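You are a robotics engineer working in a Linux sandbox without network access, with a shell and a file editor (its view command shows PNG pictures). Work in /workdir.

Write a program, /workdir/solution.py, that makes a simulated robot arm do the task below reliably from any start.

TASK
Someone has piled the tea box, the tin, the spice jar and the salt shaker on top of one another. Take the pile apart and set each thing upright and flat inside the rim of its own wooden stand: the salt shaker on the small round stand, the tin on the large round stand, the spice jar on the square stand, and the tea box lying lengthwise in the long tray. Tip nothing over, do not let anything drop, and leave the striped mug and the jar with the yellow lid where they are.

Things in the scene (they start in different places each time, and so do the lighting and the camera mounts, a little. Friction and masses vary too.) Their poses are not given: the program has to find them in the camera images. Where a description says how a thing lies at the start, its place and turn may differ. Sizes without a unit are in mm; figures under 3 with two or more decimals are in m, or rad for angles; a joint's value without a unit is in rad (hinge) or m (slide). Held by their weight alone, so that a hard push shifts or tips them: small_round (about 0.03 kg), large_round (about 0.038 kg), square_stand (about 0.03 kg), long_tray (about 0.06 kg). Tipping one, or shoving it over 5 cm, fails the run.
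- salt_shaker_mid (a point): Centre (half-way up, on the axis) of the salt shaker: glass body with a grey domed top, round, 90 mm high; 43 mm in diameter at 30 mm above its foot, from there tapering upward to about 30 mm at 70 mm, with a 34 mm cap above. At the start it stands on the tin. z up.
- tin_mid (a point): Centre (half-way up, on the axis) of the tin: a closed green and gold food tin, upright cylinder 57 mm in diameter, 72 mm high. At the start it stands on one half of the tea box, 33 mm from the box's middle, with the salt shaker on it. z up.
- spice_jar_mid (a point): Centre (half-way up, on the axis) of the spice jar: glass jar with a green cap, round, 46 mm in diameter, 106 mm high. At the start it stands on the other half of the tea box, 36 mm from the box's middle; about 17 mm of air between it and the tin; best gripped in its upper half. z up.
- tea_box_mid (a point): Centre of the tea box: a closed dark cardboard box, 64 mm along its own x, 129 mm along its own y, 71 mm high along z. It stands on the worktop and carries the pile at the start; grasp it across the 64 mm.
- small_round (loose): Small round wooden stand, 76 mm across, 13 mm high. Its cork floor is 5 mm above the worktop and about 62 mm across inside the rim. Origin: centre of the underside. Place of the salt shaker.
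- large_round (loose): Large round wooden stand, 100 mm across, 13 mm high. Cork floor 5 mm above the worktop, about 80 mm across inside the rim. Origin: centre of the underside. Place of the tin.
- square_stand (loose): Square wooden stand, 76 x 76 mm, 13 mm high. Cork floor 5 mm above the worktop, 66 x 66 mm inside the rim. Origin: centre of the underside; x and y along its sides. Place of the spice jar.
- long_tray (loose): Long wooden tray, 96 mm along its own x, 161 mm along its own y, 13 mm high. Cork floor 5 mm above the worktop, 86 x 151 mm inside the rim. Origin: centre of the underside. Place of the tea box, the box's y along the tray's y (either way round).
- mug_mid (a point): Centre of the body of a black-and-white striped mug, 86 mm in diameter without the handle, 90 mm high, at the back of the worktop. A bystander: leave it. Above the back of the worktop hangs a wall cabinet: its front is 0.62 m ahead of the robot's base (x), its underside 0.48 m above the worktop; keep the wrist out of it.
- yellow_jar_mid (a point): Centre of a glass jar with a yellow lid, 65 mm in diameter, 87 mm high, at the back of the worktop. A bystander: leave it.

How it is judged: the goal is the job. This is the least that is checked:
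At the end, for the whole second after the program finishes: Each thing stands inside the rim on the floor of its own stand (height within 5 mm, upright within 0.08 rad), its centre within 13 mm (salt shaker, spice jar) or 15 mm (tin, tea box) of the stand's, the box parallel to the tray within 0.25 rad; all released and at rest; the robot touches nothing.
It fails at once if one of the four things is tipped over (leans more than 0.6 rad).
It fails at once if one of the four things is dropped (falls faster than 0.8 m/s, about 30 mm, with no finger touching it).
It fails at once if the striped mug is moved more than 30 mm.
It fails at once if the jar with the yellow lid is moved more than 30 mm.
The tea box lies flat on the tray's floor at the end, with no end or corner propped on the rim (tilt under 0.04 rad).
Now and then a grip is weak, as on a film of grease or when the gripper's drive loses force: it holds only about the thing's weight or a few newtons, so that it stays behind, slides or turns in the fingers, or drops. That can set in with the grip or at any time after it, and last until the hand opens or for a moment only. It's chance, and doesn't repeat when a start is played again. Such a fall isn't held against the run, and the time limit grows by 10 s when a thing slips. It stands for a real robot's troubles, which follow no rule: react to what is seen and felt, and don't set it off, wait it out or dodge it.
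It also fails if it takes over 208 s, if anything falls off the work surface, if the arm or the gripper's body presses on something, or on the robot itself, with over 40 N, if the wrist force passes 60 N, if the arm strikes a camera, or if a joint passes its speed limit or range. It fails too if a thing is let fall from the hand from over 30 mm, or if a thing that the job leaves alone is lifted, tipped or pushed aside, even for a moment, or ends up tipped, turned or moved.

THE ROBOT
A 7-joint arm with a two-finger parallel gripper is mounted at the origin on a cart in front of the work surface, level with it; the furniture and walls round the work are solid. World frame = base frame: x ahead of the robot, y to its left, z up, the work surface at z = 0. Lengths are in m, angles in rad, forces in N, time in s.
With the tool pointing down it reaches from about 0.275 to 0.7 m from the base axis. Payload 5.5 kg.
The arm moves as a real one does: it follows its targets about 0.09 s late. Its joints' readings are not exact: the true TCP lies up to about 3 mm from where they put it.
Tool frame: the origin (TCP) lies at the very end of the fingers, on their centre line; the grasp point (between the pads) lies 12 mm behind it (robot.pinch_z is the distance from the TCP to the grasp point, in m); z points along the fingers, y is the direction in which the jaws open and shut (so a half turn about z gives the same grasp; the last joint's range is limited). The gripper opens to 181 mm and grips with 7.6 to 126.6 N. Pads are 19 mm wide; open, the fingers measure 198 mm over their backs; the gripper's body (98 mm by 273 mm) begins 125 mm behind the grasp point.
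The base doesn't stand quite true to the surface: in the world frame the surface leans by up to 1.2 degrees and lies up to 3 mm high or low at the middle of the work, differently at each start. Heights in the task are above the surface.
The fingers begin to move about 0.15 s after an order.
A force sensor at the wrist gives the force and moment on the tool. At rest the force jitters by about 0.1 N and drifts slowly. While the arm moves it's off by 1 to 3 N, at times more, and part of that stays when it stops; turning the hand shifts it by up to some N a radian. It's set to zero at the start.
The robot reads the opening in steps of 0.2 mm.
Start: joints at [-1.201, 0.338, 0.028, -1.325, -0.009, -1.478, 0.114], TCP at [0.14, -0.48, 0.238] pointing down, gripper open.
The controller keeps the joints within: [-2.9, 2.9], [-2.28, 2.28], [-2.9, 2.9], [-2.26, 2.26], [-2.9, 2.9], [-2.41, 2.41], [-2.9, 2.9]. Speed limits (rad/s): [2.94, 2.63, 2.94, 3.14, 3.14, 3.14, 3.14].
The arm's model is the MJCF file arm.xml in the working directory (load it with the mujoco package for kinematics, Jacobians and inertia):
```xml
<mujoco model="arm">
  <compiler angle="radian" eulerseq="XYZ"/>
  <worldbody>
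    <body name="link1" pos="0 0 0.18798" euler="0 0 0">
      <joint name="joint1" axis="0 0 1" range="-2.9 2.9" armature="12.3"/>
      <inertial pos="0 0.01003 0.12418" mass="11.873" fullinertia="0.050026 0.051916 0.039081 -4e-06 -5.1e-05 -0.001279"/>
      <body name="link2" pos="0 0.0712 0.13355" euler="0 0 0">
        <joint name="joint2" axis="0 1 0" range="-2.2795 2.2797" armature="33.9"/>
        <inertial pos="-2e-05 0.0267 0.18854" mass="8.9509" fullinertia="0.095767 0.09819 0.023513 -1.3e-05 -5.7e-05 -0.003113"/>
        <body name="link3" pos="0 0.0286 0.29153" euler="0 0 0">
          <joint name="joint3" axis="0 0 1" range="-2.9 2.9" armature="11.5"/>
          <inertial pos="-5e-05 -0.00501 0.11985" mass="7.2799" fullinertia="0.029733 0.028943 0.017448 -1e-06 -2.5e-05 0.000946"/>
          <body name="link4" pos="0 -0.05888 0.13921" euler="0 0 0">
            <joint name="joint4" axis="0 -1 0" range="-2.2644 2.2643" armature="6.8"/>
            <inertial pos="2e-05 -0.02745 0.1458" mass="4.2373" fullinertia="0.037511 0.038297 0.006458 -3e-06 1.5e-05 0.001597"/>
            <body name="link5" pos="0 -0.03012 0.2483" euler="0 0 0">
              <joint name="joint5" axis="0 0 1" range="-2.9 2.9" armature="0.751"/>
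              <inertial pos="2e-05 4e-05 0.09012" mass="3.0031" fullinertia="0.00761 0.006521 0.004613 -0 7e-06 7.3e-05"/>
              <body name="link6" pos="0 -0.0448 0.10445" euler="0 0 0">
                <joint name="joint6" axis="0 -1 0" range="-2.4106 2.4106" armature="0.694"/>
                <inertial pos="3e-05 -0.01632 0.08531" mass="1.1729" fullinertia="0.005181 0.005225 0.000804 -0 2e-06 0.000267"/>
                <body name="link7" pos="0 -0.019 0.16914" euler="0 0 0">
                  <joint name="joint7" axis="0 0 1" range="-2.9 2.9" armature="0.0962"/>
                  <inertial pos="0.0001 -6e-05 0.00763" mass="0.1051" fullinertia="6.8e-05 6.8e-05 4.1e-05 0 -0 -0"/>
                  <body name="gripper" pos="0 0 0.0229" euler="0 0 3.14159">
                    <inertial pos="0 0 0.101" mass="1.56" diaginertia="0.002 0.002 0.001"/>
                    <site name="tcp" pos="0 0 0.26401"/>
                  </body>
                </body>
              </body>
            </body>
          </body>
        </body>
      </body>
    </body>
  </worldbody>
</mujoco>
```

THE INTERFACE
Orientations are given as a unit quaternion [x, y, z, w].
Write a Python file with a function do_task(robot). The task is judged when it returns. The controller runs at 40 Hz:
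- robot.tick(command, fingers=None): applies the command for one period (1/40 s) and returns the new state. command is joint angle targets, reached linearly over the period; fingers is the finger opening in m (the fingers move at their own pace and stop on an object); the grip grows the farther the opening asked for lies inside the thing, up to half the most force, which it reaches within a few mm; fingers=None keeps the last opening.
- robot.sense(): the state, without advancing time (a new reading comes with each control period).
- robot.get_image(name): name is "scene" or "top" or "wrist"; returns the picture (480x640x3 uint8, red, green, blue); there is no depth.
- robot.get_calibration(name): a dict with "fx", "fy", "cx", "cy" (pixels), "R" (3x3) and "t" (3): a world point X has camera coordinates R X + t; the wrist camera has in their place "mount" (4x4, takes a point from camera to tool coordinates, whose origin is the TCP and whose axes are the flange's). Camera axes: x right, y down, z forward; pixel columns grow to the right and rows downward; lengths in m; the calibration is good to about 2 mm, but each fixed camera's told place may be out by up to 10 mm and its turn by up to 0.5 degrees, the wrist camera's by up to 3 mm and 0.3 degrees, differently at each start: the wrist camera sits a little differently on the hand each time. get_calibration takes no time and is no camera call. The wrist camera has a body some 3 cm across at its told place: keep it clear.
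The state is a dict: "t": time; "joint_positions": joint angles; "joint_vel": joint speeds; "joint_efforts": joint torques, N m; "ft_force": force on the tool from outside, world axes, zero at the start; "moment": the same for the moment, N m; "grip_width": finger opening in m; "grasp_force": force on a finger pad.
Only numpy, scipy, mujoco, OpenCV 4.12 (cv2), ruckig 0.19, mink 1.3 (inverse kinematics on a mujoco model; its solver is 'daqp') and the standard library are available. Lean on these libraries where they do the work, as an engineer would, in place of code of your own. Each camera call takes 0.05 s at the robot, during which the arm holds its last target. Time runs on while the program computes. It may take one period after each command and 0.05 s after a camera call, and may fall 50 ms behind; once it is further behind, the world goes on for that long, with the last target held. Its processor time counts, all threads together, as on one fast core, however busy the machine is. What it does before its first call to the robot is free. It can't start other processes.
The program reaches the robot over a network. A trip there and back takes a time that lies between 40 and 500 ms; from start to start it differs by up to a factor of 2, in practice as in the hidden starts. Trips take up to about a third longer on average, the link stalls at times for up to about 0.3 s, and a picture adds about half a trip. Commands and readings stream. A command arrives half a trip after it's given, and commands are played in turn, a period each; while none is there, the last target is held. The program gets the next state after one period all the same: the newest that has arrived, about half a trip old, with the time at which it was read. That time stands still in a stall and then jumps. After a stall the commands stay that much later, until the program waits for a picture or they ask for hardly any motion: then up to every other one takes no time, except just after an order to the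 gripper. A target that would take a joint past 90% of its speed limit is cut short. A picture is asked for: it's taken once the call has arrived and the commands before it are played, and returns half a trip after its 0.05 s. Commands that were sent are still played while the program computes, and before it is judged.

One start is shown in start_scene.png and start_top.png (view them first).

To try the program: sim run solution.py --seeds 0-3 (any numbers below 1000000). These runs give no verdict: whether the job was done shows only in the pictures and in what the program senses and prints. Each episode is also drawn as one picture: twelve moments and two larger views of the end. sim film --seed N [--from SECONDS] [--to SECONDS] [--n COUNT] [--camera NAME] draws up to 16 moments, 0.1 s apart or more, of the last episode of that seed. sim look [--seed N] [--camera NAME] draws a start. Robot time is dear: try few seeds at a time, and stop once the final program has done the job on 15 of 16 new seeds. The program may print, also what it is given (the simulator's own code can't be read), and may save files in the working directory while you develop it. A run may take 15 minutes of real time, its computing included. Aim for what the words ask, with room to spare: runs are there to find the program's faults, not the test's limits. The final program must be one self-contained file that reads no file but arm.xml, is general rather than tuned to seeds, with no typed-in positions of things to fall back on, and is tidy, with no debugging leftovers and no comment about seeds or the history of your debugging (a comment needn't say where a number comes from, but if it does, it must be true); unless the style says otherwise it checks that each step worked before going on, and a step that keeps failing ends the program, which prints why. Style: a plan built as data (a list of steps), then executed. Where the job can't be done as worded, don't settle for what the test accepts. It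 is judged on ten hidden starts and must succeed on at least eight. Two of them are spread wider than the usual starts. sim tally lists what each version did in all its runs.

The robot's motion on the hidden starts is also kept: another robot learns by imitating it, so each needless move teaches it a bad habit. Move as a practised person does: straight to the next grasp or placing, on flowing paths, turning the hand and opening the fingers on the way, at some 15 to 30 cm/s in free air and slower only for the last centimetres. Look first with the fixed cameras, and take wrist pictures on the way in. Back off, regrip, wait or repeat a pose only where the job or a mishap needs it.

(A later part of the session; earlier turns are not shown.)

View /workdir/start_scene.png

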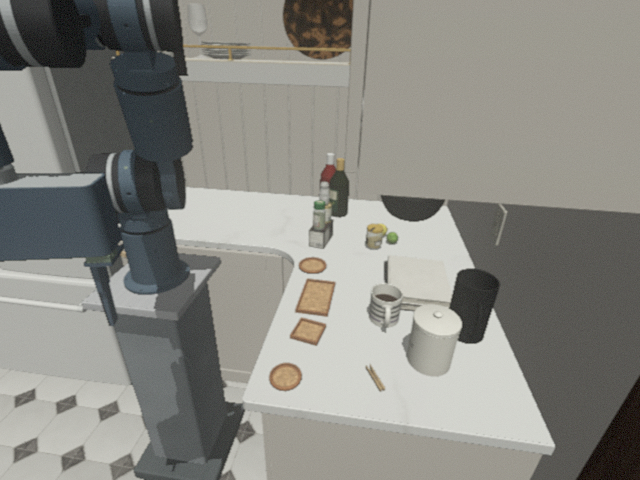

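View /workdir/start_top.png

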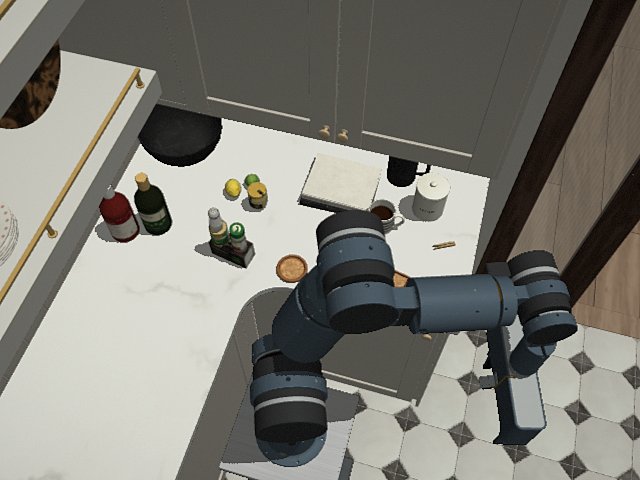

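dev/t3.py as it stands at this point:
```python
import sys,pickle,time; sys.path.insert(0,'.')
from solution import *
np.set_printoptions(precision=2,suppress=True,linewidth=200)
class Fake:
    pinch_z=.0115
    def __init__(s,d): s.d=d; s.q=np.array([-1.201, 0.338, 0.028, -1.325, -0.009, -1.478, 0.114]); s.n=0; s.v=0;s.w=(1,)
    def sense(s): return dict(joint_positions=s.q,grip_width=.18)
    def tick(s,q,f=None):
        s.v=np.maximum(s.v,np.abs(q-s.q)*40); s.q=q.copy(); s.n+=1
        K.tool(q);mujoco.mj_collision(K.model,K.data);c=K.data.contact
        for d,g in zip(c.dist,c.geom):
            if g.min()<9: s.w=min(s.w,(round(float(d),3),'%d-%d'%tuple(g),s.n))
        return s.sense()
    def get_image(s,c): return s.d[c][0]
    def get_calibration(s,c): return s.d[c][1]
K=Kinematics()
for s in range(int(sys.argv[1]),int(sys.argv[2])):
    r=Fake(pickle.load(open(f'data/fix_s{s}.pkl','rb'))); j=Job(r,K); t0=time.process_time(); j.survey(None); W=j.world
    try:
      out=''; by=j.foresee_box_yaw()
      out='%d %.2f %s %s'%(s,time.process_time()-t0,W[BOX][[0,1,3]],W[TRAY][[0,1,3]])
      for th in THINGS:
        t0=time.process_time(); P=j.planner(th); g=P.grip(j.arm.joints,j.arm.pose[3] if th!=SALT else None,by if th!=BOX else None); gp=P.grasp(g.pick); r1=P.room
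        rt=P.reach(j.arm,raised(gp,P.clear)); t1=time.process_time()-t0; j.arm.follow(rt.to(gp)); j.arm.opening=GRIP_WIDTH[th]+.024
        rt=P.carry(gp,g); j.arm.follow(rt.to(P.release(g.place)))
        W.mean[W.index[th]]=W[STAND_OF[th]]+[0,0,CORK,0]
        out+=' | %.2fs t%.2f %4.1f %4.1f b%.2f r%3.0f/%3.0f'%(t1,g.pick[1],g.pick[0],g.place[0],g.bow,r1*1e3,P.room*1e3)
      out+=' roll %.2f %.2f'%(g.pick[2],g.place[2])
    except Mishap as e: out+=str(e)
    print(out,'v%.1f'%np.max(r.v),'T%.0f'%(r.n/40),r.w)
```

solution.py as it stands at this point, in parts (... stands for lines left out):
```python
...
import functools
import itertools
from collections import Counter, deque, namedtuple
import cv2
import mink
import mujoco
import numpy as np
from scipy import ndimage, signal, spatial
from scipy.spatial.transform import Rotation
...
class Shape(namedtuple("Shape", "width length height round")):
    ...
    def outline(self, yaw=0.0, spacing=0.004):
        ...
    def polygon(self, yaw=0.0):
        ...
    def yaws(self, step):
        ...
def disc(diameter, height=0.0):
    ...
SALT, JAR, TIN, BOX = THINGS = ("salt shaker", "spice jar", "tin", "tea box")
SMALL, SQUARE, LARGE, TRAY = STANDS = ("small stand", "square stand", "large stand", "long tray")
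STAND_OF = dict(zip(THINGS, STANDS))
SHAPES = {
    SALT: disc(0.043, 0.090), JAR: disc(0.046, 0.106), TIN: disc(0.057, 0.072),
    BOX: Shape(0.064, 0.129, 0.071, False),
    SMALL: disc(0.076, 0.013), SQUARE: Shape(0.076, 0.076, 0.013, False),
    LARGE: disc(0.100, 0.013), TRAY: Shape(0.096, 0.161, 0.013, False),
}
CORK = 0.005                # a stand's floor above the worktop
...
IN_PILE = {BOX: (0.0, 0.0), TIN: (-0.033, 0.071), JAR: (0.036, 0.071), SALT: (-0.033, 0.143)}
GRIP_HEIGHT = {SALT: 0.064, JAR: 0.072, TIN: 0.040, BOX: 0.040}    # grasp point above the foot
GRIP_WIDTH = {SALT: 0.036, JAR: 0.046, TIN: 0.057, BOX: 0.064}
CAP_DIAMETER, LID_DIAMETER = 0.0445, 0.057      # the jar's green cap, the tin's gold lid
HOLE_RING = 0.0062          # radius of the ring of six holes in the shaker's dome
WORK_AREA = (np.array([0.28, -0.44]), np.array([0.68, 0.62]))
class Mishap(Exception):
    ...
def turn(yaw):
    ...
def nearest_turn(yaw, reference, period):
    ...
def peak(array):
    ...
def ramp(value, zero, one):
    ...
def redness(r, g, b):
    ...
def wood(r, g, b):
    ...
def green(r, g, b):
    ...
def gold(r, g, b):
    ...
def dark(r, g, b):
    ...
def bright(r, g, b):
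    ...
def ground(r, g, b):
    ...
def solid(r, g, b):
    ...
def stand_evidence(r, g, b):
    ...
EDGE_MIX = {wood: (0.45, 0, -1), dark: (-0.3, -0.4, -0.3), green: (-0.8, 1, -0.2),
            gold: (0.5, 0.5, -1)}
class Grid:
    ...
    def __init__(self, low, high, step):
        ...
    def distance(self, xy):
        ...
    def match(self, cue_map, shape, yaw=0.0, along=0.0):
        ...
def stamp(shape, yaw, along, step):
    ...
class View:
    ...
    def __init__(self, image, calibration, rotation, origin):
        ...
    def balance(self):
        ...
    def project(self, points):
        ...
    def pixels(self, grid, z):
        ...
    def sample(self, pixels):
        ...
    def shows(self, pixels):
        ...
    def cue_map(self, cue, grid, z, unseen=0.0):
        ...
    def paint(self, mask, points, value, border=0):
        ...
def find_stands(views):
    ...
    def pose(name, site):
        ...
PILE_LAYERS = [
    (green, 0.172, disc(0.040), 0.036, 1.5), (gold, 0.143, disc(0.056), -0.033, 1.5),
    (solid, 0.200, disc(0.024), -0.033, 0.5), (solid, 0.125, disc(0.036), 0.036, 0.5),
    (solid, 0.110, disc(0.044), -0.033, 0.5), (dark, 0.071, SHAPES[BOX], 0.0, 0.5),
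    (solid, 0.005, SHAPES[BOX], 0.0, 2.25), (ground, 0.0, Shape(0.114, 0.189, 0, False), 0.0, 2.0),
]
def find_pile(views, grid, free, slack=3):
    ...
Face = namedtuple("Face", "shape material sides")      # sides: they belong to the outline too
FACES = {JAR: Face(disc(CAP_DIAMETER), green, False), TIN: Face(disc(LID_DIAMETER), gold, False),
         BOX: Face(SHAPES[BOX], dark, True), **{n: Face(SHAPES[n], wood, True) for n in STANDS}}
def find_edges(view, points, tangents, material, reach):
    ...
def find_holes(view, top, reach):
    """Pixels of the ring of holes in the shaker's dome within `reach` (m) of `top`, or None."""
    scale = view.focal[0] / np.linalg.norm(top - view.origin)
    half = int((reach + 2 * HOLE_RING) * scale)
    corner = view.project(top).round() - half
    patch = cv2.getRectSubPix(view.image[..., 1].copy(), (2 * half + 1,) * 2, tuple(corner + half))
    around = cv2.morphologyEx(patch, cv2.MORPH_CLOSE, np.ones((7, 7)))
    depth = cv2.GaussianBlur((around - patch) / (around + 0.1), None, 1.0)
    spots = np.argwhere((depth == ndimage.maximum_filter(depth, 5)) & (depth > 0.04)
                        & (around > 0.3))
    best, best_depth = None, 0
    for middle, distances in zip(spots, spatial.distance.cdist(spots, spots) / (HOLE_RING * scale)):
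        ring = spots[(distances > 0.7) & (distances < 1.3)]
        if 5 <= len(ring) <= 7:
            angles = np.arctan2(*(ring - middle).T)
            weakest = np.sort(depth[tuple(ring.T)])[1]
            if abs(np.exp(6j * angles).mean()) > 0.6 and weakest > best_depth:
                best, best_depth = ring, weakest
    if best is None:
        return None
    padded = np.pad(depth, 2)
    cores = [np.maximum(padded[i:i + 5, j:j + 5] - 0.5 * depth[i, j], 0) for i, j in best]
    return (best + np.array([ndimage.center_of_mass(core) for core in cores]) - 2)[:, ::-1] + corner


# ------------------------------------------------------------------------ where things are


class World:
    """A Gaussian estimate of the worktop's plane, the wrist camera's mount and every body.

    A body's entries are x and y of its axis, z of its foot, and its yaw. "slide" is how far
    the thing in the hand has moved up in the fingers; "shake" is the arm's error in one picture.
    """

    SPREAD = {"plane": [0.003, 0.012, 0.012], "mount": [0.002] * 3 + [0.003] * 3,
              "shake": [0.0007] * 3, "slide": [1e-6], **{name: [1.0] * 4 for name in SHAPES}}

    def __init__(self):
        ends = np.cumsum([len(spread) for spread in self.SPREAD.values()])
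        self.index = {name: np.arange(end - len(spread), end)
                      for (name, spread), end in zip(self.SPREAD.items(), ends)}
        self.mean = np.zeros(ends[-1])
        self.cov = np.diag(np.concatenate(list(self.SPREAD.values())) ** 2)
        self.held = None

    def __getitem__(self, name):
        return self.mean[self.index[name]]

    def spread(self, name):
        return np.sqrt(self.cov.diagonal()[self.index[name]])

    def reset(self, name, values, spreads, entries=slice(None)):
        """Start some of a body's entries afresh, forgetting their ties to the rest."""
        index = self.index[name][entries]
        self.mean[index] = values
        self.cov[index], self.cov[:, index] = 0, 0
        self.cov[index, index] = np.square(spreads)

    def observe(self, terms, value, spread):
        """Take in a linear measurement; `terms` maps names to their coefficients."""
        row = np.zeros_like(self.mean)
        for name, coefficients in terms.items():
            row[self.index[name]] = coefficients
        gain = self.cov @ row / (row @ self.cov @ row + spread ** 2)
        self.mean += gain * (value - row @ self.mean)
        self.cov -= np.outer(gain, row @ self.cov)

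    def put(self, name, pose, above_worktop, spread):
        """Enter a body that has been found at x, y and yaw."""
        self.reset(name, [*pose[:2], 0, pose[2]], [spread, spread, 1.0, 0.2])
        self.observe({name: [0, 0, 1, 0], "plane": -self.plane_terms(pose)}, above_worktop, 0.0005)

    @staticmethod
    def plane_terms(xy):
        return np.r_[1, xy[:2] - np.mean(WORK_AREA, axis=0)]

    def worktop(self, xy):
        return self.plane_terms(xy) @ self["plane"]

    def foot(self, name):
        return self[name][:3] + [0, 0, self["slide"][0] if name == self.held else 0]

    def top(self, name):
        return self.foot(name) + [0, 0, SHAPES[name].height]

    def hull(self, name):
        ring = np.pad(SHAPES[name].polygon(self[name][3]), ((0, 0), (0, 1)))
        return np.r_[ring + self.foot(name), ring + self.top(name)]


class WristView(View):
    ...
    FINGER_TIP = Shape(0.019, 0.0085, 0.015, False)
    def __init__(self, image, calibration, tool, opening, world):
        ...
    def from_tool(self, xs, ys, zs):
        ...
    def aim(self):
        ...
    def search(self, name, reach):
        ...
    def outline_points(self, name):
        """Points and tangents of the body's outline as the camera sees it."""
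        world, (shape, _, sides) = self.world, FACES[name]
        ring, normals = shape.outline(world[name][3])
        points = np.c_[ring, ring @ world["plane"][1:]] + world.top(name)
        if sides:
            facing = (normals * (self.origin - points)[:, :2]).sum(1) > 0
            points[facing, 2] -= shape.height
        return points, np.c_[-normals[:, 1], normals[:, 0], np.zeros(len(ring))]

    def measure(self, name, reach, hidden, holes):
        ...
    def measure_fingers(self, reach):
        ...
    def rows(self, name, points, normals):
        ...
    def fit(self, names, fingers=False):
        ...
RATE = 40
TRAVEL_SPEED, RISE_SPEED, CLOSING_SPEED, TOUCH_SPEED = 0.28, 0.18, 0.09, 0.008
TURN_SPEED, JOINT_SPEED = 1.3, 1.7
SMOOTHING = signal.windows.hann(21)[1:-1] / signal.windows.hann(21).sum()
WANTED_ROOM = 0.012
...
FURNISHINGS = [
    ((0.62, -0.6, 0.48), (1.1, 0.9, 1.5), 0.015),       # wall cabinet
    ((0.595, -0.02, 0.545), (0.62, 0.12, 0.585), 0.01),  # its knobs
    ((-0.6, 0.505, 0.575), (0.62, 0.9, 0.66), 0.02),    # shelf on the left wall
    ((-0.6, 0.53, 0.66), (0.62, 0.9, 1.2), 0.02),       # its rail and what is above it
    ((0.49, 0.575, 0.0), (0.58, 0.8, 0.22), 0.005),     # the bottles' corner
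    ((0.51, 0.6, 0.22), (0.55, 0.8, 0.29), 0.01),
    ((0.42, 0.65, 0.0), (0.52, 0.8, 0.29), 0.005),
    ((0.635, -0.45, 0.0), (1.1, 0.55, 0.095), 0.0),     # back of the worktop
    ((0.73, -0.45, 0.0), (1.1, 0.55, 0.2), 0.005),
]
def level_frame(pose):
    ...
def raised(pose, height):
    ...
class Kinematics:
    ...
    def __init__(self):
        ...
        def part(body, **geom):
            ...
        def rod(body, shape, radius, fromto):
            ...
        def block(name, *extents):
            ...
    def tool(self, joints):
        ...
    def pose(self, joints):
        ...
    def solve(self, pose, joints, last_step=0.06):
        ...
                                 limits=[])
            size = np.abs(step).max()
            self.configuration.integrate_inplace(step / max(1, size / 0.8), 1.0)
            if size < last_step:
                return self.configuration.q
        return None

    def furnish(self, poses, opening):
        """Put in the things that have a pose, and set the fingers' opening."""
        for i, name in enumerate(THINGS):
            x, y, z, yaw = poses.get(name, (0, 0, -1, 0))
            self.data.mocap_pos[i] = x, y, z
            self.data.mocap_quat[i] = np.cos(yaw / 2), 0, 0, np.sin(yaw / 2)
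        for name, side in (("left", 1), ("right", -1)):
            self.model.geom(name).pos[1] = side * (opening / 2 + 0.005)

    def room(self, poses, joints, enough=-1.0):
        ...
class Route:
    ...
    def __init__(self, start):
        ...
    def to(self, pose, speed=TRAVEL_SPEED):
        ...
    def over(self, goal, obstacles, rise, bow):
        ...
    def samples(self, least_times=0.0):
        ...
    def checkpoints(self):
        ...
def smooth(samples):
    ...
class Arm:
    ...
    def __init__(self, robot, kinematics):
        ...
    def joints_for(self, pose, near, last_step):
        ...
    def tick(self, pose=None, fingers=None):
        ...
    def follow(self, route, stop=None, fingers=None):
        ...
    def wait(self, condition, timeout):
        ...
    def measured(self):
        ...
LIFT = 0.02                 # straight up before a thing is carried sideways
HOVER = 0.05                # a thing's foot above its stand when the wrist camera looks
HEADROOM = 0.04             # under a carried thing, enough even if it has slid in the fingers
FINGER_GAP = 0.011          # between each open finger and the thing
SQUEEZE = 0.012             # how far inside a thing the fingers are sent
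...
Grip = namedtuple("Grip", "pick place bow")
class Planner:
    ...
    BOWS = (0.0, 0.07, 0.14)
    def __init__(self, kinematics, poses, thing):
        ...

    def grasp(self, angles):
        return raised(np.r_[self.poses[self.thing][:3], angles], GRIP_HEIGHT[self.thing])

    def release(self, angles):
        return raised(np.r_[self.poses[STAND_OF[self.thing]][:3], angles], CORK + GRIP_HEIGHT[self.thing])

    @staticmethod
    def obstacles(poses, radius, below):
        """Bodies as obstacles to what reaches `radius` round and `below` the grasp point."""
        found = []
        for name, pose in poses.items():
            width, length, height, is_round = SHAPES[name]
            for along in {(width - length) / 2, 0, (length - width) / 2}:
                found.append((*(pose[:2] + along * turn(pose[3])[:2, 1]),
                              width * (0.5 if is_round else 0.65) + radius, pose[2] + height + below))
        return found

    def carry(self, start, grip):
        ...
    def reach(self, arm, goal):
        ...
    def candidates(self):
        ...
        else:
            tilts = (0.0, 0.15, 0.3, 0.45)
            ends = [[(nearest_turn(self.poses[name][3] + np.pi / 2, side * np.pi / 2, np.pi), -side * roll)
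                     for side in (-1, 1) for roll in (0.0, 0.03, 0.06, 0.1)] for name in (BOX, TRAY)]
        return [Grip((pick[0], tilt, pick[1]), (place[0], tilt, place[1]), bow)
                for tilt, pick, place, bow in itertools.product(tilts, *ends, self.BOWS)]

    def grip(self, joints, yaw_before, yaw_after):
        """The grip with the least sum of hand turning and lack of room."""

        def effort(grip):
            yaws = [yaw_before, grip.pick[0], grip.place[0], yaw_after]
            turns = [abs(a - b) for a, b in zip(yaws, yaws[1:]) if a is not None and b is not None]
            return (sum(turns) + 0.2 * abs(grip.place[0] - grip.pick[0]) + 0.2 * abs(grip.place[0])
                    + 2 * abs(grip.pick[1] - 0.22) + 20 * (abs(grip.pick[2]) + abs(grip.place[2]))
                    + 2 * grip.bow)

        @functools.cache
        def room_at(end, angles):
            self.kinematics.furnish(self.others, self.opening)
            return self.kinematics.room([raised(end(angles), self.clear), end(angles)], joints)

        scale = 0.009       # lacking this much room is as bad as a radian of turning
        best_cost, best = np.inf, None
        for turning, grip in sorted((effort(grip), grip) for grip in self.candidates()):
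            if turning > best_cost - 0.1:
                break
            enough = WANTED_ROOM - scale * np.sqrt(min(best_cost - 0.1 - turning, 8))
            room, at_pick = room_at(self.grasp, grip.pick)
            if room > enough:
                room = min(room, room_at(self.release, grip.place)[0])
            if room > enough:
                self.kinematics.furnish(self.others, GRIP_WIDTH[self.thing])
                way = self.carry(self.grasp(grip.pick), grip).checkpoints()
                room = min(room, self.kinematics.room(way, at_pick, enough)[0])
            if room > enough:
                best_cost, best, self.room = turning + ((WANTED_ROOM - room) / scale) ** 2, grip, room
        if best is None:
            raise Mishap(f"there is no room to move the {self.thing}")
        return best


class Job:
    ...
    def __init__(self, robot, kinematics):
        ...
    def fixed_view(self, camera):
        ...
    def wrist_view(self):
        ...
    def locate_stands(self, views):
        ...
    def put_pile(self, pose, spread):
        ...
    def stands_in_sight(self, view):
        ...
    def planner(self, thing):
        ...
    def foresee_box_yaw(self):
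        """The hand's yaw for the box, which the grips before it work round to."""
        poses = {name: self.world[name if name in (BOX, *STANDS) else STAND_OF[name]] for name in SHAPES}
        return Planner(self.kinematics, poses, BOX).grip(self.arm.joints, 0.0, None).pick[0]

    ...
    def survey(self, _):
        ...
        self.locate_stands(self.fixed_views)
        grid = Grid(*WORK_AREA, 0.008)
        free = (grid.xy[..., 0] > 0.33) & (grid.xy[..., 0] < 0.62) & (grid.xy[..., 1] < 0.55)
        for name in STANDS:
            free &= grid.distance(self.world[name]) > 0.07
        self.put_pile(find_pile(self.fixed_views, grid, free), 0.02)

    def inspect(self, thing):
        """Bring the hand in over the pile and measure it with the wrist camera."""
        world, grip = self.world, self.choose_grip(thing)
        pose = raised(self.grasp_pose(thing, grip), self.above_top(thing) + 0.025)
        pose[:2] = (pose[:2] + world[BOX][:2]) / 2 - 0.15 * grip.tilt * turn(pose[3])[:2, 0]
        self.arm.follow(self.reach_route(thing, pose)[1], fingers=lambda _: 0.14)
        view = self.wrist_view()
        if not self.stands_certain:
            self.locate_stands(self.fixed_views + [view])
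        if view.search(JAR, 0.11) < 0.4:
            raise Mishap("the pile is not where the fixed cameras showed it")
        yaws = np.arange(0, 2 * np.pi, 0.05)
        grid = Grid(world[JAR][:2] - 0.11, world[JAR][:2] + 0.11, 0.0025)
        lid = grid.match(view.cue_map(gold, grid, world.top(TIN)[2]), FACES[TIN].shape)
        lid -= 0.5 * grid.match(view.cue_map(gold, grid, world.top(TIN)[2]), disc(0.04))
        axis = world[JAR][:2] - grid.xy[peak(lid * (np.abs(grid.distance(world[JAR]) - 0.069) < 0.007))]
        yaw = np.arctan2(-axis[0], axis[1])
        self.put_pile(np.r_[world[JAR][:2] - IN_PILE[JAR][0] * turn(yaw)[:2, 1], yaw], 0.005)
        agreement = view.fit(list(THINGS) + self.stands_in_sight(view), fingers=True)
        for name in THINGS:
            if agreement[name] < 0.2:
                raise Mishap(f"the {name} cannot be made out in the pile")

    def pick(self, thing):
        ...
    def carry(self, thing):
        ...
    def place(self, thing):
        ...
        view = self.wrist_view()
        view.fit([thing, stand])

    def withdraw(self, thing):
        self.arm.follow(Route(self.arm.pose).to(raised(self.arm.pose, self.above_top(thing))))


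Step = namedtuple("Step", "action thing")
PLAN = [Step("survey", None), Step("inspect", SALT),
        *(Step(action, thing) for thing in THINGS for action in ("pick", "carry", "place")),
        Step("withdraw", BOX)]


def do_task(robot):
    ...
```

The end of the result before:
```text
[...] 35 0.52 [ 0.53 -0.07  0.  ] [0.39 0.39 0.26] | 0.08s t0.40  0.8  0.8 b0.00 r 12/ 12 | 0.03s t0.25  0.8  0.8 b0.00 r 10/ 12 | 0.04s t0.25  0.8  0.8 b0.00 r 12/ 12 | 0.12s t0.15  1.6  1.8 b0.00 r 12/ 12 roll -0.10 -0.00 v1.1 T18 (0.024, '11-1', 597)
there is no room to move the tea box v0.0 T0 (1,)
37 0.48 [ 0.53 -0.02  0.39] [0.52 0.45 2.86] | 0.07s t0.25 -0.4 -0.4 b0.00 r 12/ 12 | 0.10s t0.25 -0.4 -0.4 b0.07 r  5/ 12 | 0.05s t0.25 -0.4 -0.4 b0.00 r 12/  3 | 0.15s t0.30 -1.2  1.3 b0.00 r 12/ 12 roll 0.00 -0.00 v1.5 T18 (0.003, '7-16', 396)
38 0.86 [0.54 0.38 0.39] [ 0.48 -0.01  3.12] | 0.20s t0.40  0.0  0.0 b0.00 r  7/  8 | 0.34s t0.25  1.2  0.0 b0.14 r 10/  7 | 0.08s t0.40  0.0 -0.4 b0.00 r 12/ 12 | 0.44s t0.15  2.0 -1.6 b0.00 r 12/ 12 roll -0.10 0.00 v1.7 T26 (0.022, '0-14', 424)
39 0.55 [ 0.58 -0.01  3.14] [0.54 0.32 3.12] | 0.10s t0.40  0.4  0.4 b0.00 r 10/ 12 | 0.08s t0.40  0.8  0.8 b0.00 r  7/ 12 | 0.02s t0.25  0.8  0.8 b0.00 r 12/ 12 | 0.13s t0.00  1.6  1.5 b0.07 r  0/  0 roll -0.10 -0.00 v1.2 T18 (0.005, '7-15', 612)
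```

```bash
cd /workdir; python - <<'E'
s=open('solution.py').read()
s=s.replace('''    def furnish(self, poses, opening):''','''    @staticmethod
    def guess(pose):
        """Joint angles with the elbow up and the hand down, near those for the pose."""
        bearing = np.arctan2(pose[1], pose[0]) + 0.1
        return np.array([bearing, 0.4, 0, -1.5, 0, -1.1, bearing - pose[3]])

    def furnish(self, poses, opening):''')
s=s.replace("def grip(self, joints, yaw_before","def grip(self, yaw_before")
s=s.replace("""            return self.kinematics.room([raised(end(angles), self.clear), end(angles)], joints)""","""            pose = end(angles)
            return self.kinematics.room([raised(pose, self.clear), pose], self.kinematics.guess(pose))""")
s=s.replace(".grip(self.arm.joints, 0.0, None)",".grip(0.0, None)")
s=s.replace('''        self.held = None

    def __getitem__''','''        self.held, self.held_axis = None, None

    def __getitem__''')
s=s.replace('''    def top(self, name):
        return self.foot(name) + [0, 0, SHAPES[name].height]
''','''    def axis(self, name):
        return self.held_axis if name == self.held else np.r_[-self["plane"][1:], 1]

    def top(self, name):
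        return self.foot(name) + SHAPES[name].height * self.axis(name)
''')
s=s.replace("points = np.c_[ring, ring @ world[\"plane\"][1:]] + world.top(name)","points = np.c_[ring, -ring @ world.axis(name)[:2]] + world.top(name)")
s=s.replace("points[facing, 2] -= shape.height","points[facing] -= SHAPES[name].height * world.axis(name)")
a=s.index('    def inspect(');b=s.index('Step = namedtuple')
s=s[:a]+'''        self.box_yaw = self.foresee_box_yaw()

    def inspect(self, thing):
        """Bring the hand in over the pile and measure it with the wrist camera."""
        world, planner = self.world, self.planner(thing)
        grip = planner.grip(None, self.box_yaw)
        pose = raised(planner.grasp(grip.pick), planner.clear + 0.025)
        pose[:2] = (pose[:2] + world[BOX][:2]) / 2 - 0.15 * pose[4] * turn(pose[3])[:2, 0]
        self.arm.follow(planner.reach(self.arm, pose), fingers=lambda _: 0.13)
        view = self.wrist_view()
        if not self.stands_certain:
            self.locate_stands(self.fixed_views + [view])
        if view.search(JAR, 0.11) < 0.4:
            raise Mishap("the pile is not where the fixed cameras showed it")
        grid = Grid(world[JAR][:2] - 0.11, world[JAR][:2] + 0.11, 0.0025)
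        lid = grid.match(view.cue_map(gold, grid, world.top(TIN)[2]), FACES[TIN].shape)
        lid -= 0.5 * grid.match(view.cue_map(gold, grid, world.top(TIN)[2]), disc(0.04))
        axis = world[JAR][:2] - grid.xy[peak(lid * (np.abs(grid.distance(world[JAR]) - 0.069) < 0.007))]
        yaw = np.arctan2(-axis[0], axis[1])
        self.put_pile(np.r_[world[JAR][:2] - IN_PILE[JAR][0] * turn(yaw)[:2, 1], yaw], 0.005)
        agreement = view.fit(list(THINGS) + self.stands_in_sight(view), fingers=True)
        for name in (SALT, JAR, TIN):
            if agreement[name] < 0.2:
                raise Mishap(f"the {name} cannot be made out in the pile")

    def pick(self, thing):
        world, arm, planner = self.world, self.arm, self.planner(thing)
        self.grip = planner.grip(arm.pose[3], None if thing == BOX else self.box_yaw)
        grasp, opening = planner.grasp(self.grip.pick), planner.opening
        route = planner.reach(arm, raised(grasp, planner.clear))
        route.to(raised(grasp, 0.02), RISE_SPEED).to(grasp, CLOSING_SPEED)
        start, now = arm.pose, arm.opening
        arm.follow(route, fingers=lambda pose: opening if opening > now or now > 0.1 or np.linalg.norm((pose - start)[:3]) > 0.06 else now)
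        arm.tick(fingers=GRIP_WIDTH[thing] - SQUEEZE)
        view = self.wrist_view()        # taken before the fingers start to move
        view.fit([name for name in THINGS if np.linalg.norm((world[name] - world[thing])[:2]) < 0.08])
        arm.wait(lambda: arm.state["grasp_force"] > 25, 1.5)
        if abs(arm.state["grip_width"] - GRIP_WIDTH[thing]) > 0.007:
            raise Mishap(f"the fingers did not close on the {thing}")

    def carry(self, thing):
        world, arm = self.world, self.arm
        start = arm.measured()
        offset = turn(-start[3]) @ (world[thing][:3] - start[:3]) * [1, 0, 1]
        route = self.planner(thing).carry(arm.pose, self.grip)
        if not arm.follow(route, stop=lambda: arm.state["grip_width"] < arm.opening + 0.002):
            raise Mishap(f"the {thing} slipped out of the fingers")
        view = self.wrist_view()
        now = arm.measured()
        foot = now[:3] + level_frame(now) @ offset
        world.held, world.held_axis = thing, level_frame(now)[:, 2]
        world.mean[world.index[thing][2]] = foot[2]
        world.reset(thing, [*foot[:2], now[3] - np.pi / 2], [0.003, 0.003, 0.03], [0, 1, 3])
        world.reset("slide", 0, 0.01)
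        stand = STAND_OF[thing]
        if world.spread(stand)[0] > 0.005:
            view.search(stand, 0.035)
        agreement = view.fit([thing, stand])
        self.debug = (world["slide"], turn(-now[3]) @ (world.foot(thing) - foot), offset)
        if abs(world["slide"][0]) < 0.007:
            world.observe({"slide": [1]}, 0, 0.0007)

    def place(self, thing):
        world, arm, stand = self.world, self.arm, STAND_OF[thing]
        now = arm.measured()
        spin = 0 if SHAPES[thing].round else nearest_turn(world[stand][3] - world[thing][3], 0, np.pi)
        offset = turn(spin) @ (world.foot(thing) - now[:3])
        goal = arm.pose + np.r_[world[stand][:3] + [0, 0, CORK] - offset - now[:3], spin, 0, 0]
        route = Route(arm.pose).to(raised(goal, 0.025), RISE_SPEED).to(raised(goal, 0.006), CLOSING_SPEED)
        arm.follow(route)
        arm.wait(lambda: False, 0.5)
        zero = arm.state["ft_force"][2]
        while arm.state["ft_force"][2] - zero < 3 and arm.pose[2] > goal[2] - 0.008:
            arm.tick(raised(arm.pose, -0.005 / RATE))
        self.debug = (arm.measured()[2] - (goal[2] + now[2] - route.poses[0][2]), arm.state["ft_force"][2] - zero)
        arm.wait(lambda: False, 0.5)
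        end = arm.measured()
        world.reset(thing, [*(end[:2] + offset[:2]), world[thing][3] + spin], [0.002, 0.002, 0.02], [0, 1, 3])
        world.mean[world.index[thing][2]] = world[stand][2] + CORK
        world.held = None
        world.reset("slide", 0, 1e-6)
        w = arm.state["grip_width"]
        for i in range(40):
            arm.tick(fingers=w - 0.004 + i * 0.00015)
        arm.tick(fingers=GRIP_WIDTH[thing] + 2 * FINGER_GAP)
        arm.wait(lambda: False, 0.35)
        view = self.wrist_view()
        view.fit([thing, stand])

    def withdraw(self, thing):
        self.arm.follow(Route(self.arm.pose).to(raised(self.arm.pose, self.planner(thing).clear)))


'''+s[b:]
s=s.replace("0.02)\n\n        self.box_yaw","0.02)\n        self.box_yaw")
open('solution.py','w').write(s)
E
sed -i 's/P.grip(j.arm.joints,/P.grip(/' dev/t3.py; export OMP_NUM_THREADS=1; python dev/t3.py 14 15; python dev/t3.py 36 37
cat > dev/hook.py <<'E'

# ---------------- development recorder
import pickle as _pk, time as _tm, zlib as _zl
np.set_printoptions(precision=4,suppress=True,linewidth=220)
class _Rec:
    def __init__(s,r): s.r=r; s.pinch_z=r.pinch_z; s.log=[]; s.pics=[]; s.step=''; s.get_calibration=r.get_calibration; s.sense=r.sense; s.fits=[]
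    def tick(s,q,f=None):
        st=s.r.tick(q,f); s.log.append((s.step,np.array(q),f,st)); return st
    def get_image(s,c):
        im=s.r.get_image(c); s.pics.append((c,im,s.r.get_calibration(c),s.r.sense(),s.step,len(s.log))); return im
_R=None
def _wrap(name):
    f=getattr(Job,name)
    def g(self,th):
        _R.step='%s %s'%(name,th); self.debug=''; self.__dict__['debug']=''
        t=self.arm.state['t']
        try: f(self,th)
        finally:
            x=''
            if name=='pick' and self.grip: x='%s w %.4f F %.0f'%(np.r_[self.grip.pick,self.grip.place,self.grip.bow].round(2),self.arm.state['grip_width'],self.arm.state['grasp_force'])
            if name=='place': x='off %s'%((self.world[th]-self.world[STAND_OF[th]])*[1e3,1e3,1e3,1]).round(2)
            if name=='inspect': x='%s plane %s mount %s'%(self.world[BOX],self.world['plane'],self.world['mount'])
            print('%5.1f %s'%(t,_R.step),x,self.debug)
    setattr(Job,name,g)
for _n in ('survey','inspect','pick','carry','place','withdraw','find','check'):
    if hasattr(Job,_n): _wrap(_n)
_fit=WristView.fit
def _fit2(self,names,*a,**k):
    w=self.world; before=(w.mean.copy(),w.cov.copy(),w.held,w.held_axis)
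    ag=_fit(self,names,*a,**k); _R.fits.append((len(_R.pics)-1,list(names),before,(w.mean.copy(),w.cov.copy(),w.held,w.held_axis),dict(ag)))
    print('        fit',' '.join('%s %.2f'%(n[:3],v) for n,v in ag.items())); return ag
WristView.fit=_fit2
_do=do_task
def do_task(robot):
    global _R
    _R=_Rec(robot); n=str(_tm.time_ns()); print('REC',n)
    try: _do(_R)
    finally: _pk.dump((_R.pics,_R.log,_R.fits),open('/workdir/data/run_%s.pkl'%n,'wb'))
E
cat > dev/run.sh <<'E'
#!/bin/bash
cat solution.py dev/hook.py $2 > dev/rec.py; sim run dev/rec.py --seeds $1 > dev/last.txt
awk '/^seed [0-9]+:/{s=$2; sub(":","",s)} /REC/{print "mv data/run_"$2".pkl data/run_s"s".pkl"}' dev/last.txt | bash; cat dev/last.txt >> dev/all.txt; grep -v REC dev/last.txt
E
bash dev/run.sh 4,9
```

```text
14 0.56 [0.51 0.46 0.39] [0.52 0.05 2.86] | 0.10s t0.40  0.8  0.8 b0.00 r 12/ 12 | 0.07s t0.40  1.2  1.2 b0.07 r  9/ 11 | 0.03s t0.25  1.2  1.2 b0.00 r 12/ 12 | 0.10s t0.30  2.0  1.3 b0.00 r  7/  7 roll -0.06 -0.00 v1.1 T26 (-0.012, '7-15', 311)
36 0.68 [0.42 0.43 3.53] [0.53 0.09 0.26] | 0.08s t0.55  1.2  1.2 b0.00 r 12/ 12 | 0.04s t0.25  1.6  1.6 b0.00 r 12/ 12 | 0.08s t0.40  1.2  1.2 b0.00 r 12/ 12 | 0.14s t0.30  2.0 -1.3 b0.00 r 12/ 12 roll -0.00 0.00 v1.7 T25 (0.001, '7-15', 315)
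seed 4: stopped at 42.94 s: the force at the wrist passed 60 N (42.94 s, 0.26 s of it while the program computed)
  peaks (forces smoothed over 0.04 s; joint_speed as a share of its limit): {'wrist_N': 67.52, 'joint_speed': 0.5}
  printed:
      0.0 survey None  
            fit sal 1.00 spi 1.00 tin 0.48 tea 0.33 squ 1.00 fin 0.95
      0.0 inspect salt shaker [ 0.5363  0.0263 -0.0029  0.3833] plane [-0.0025 -0.0022  0.0033] mount [-0.0012  0.0017 -0.0008 -0.0001 -0.0001  0.0023] 
            fit sal 1.00 spi 0.00 tin 0.08 tea 0.03
      4.2 pick salt shaker [-0.4   0.25  0.   -0.4   0.25  0.    0.  ] w 0.0355 F 64 
            fit sal 1.00 sma 0.50
      6.2 carry salt shaker  (array([-0.004]), array([-0.0012,  0.0009, -0.0042]), array([-0.0022,  0.    , -0.0642]))
            fit sal 1.00 sma 0.48
      8.8 place salt shaker off [ 4.46 -2.17  4.8  -1.97] (np.float64(0.003960805230809494), np.float64(3.5231922953455808))
            fit spi 0.90 tin 1.00 tea 0.00
     13.8 pick spice jar [-0.8   0.25  0.   -0.8   0.25  0.    0.07] w 0.0458 F 63 
            fit spi 0.55 squ 0.39
     17.2 carry spice jar  (array([0.0004]), array([ 0.0013, -0.0013,  0.0005]), array([-0.0003,  0.    , -0.072 ]))
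            fit spi 0.95 squ 0.47
     20.1 place spice jar off [ 6.01 -1.97  5.04 -2.7 ] (np.float64(0.0007399931652672942), np.float64(3.9496716454236678))
            fit tin 0.53 tea 0.08
     25.8 pick tin [-0.8   0.25  0.   -0.8   0.25  0.    0.  ] w 0.0566 F 63 
            fit tin 0.22 lar 0.45
     28.6 carry tin  (array([0.0025]), array([0.0007, 0.0004, 0.0024]), array([ 0.0003, -0.    , -0.0407]))
            fit tin 0.12 lar 0.52
     30.5 place tin off [ 0.7  -0.1   6.14 -2.37] (np.float64(0.0010885403625163423), np.float64(18.19853173240669))
            fit tea 0.17
     35.7 pick tea box [-1.19  0.3   0.    1.29  0.3  -0.    0.  ] w 0.0638 F 63 
            fit tea 0.29 lon 0.00
     38.5 carry tea box  (array([-0.0001]), array([ 0.0003,  0.0009, -0.0001]), array([ 0.0003,  0.    , -0.0394]))
     41.9 place tea box off [-0.36  0.32 57.66 -3.14] 
seed 9: ran (49.76 s, 0.12 s of it while the program computed)
  peaks (forces smoothed over 0.04 s; joint_speed as a share of its limit): {'wrist_N': 42.61, 'joint_speed': 0.37}
  printed:
      0.0 survey None  
            fit sal 1.00 spi 1.00 tin 0.48 tea 0.26 fin 0.95
      0.0 inspect salt shaker [ 0.4031  0.3822 -0.0066  2.8753] plane [-0.0025  0.0026 -0.013 ] mount [-0.0024  0.001   0.0017  0.0002 -0.0012  0.0003] 
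            fit sal 1.00 spi 0.00 tin 0.00 tea 0.15
      4.6 pick salt shaker [1.2  0.25 0.   1.2  0.25 0.   0.  ] w 0.0343 F 63 
            fit sal 1.00 sma 0.42
      6.3 carry salt shaker  (array([-0.002]), array([ 0.0003,  0.0003, -0.0019]), array([-0.0019, -0.    , -0.0667]))
            fit sal 1.00 sma 0.52
      9.4 place salt shaker off [ 4.74 -0.44  7.31 -0.37] (np.float64(-0.0037221823809020227), np.float64(4.91148446510417))
            fit spi 0.93 tin 1.00 tea 0.12
     15.3 pick spice jar [1.2  0.25 0.   1.2  0.25 0.   0.  ] w 0.0456 F 63 
            fit spi 0.57 squ 0.21
     18.8 carry spice jar  (array([0.0024]), array([0.0012, 0.0001, 0.0024]), array([ 0.0003,  0.    , -0.0704]))
            fit spi 0.00 squ 0.25
     20.6 place spice jar off [ 3.38  2.48  5.62 -0.42] (np.float64(0.006627712188554513), np.float64(23.034361721581888))
            fit tin 0.75 tea 0.09
     25.1 pick tin [1.2  0.25 0.   1.2  0.25 0.   0.  ] w 0.0566 F 64 
            fit tin 0.17 lar 0.28
     27.8 carry tin  (array([0.0028]), array([ 0.0002, -0.0002,  0.0028]), array([-0.0005,  0.    , -0.0404]))
            fit tin 0.33 lar 0.53
     31.4 place tin off [ 2.29 -3.28  6.58 -0.37] (np.float64(0.003067302501589056), np.float64(18.927392343156416))
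            fit tea 0.20
     36.0 pick tea box [ 1.33  0.15 -0.    1.29  0.15 -0.    0.  ] w 0.0638 F 63 
            fit tea 0.35 lon 0.00
     40.2 carry tea box  (array([-0.0096]), array([ 0.0009,  0.001 , -0.0097]), array([-0.0007,  0.    , -0.0409]))
            fit tea 0.33 lon 0.17
     42.4 place tea box off [-3.39  9.2   5.17 -3.23] (np.float64(-0.0011396487481312861), np.float64(9.24111999459684))
     47.5 withdraw tea box  
seed 4 drawn, picture: /workdir/pics/film_45_4.png
seed 9 drawn, picture: /workdir/pics/film_45_9.png
2 run
```

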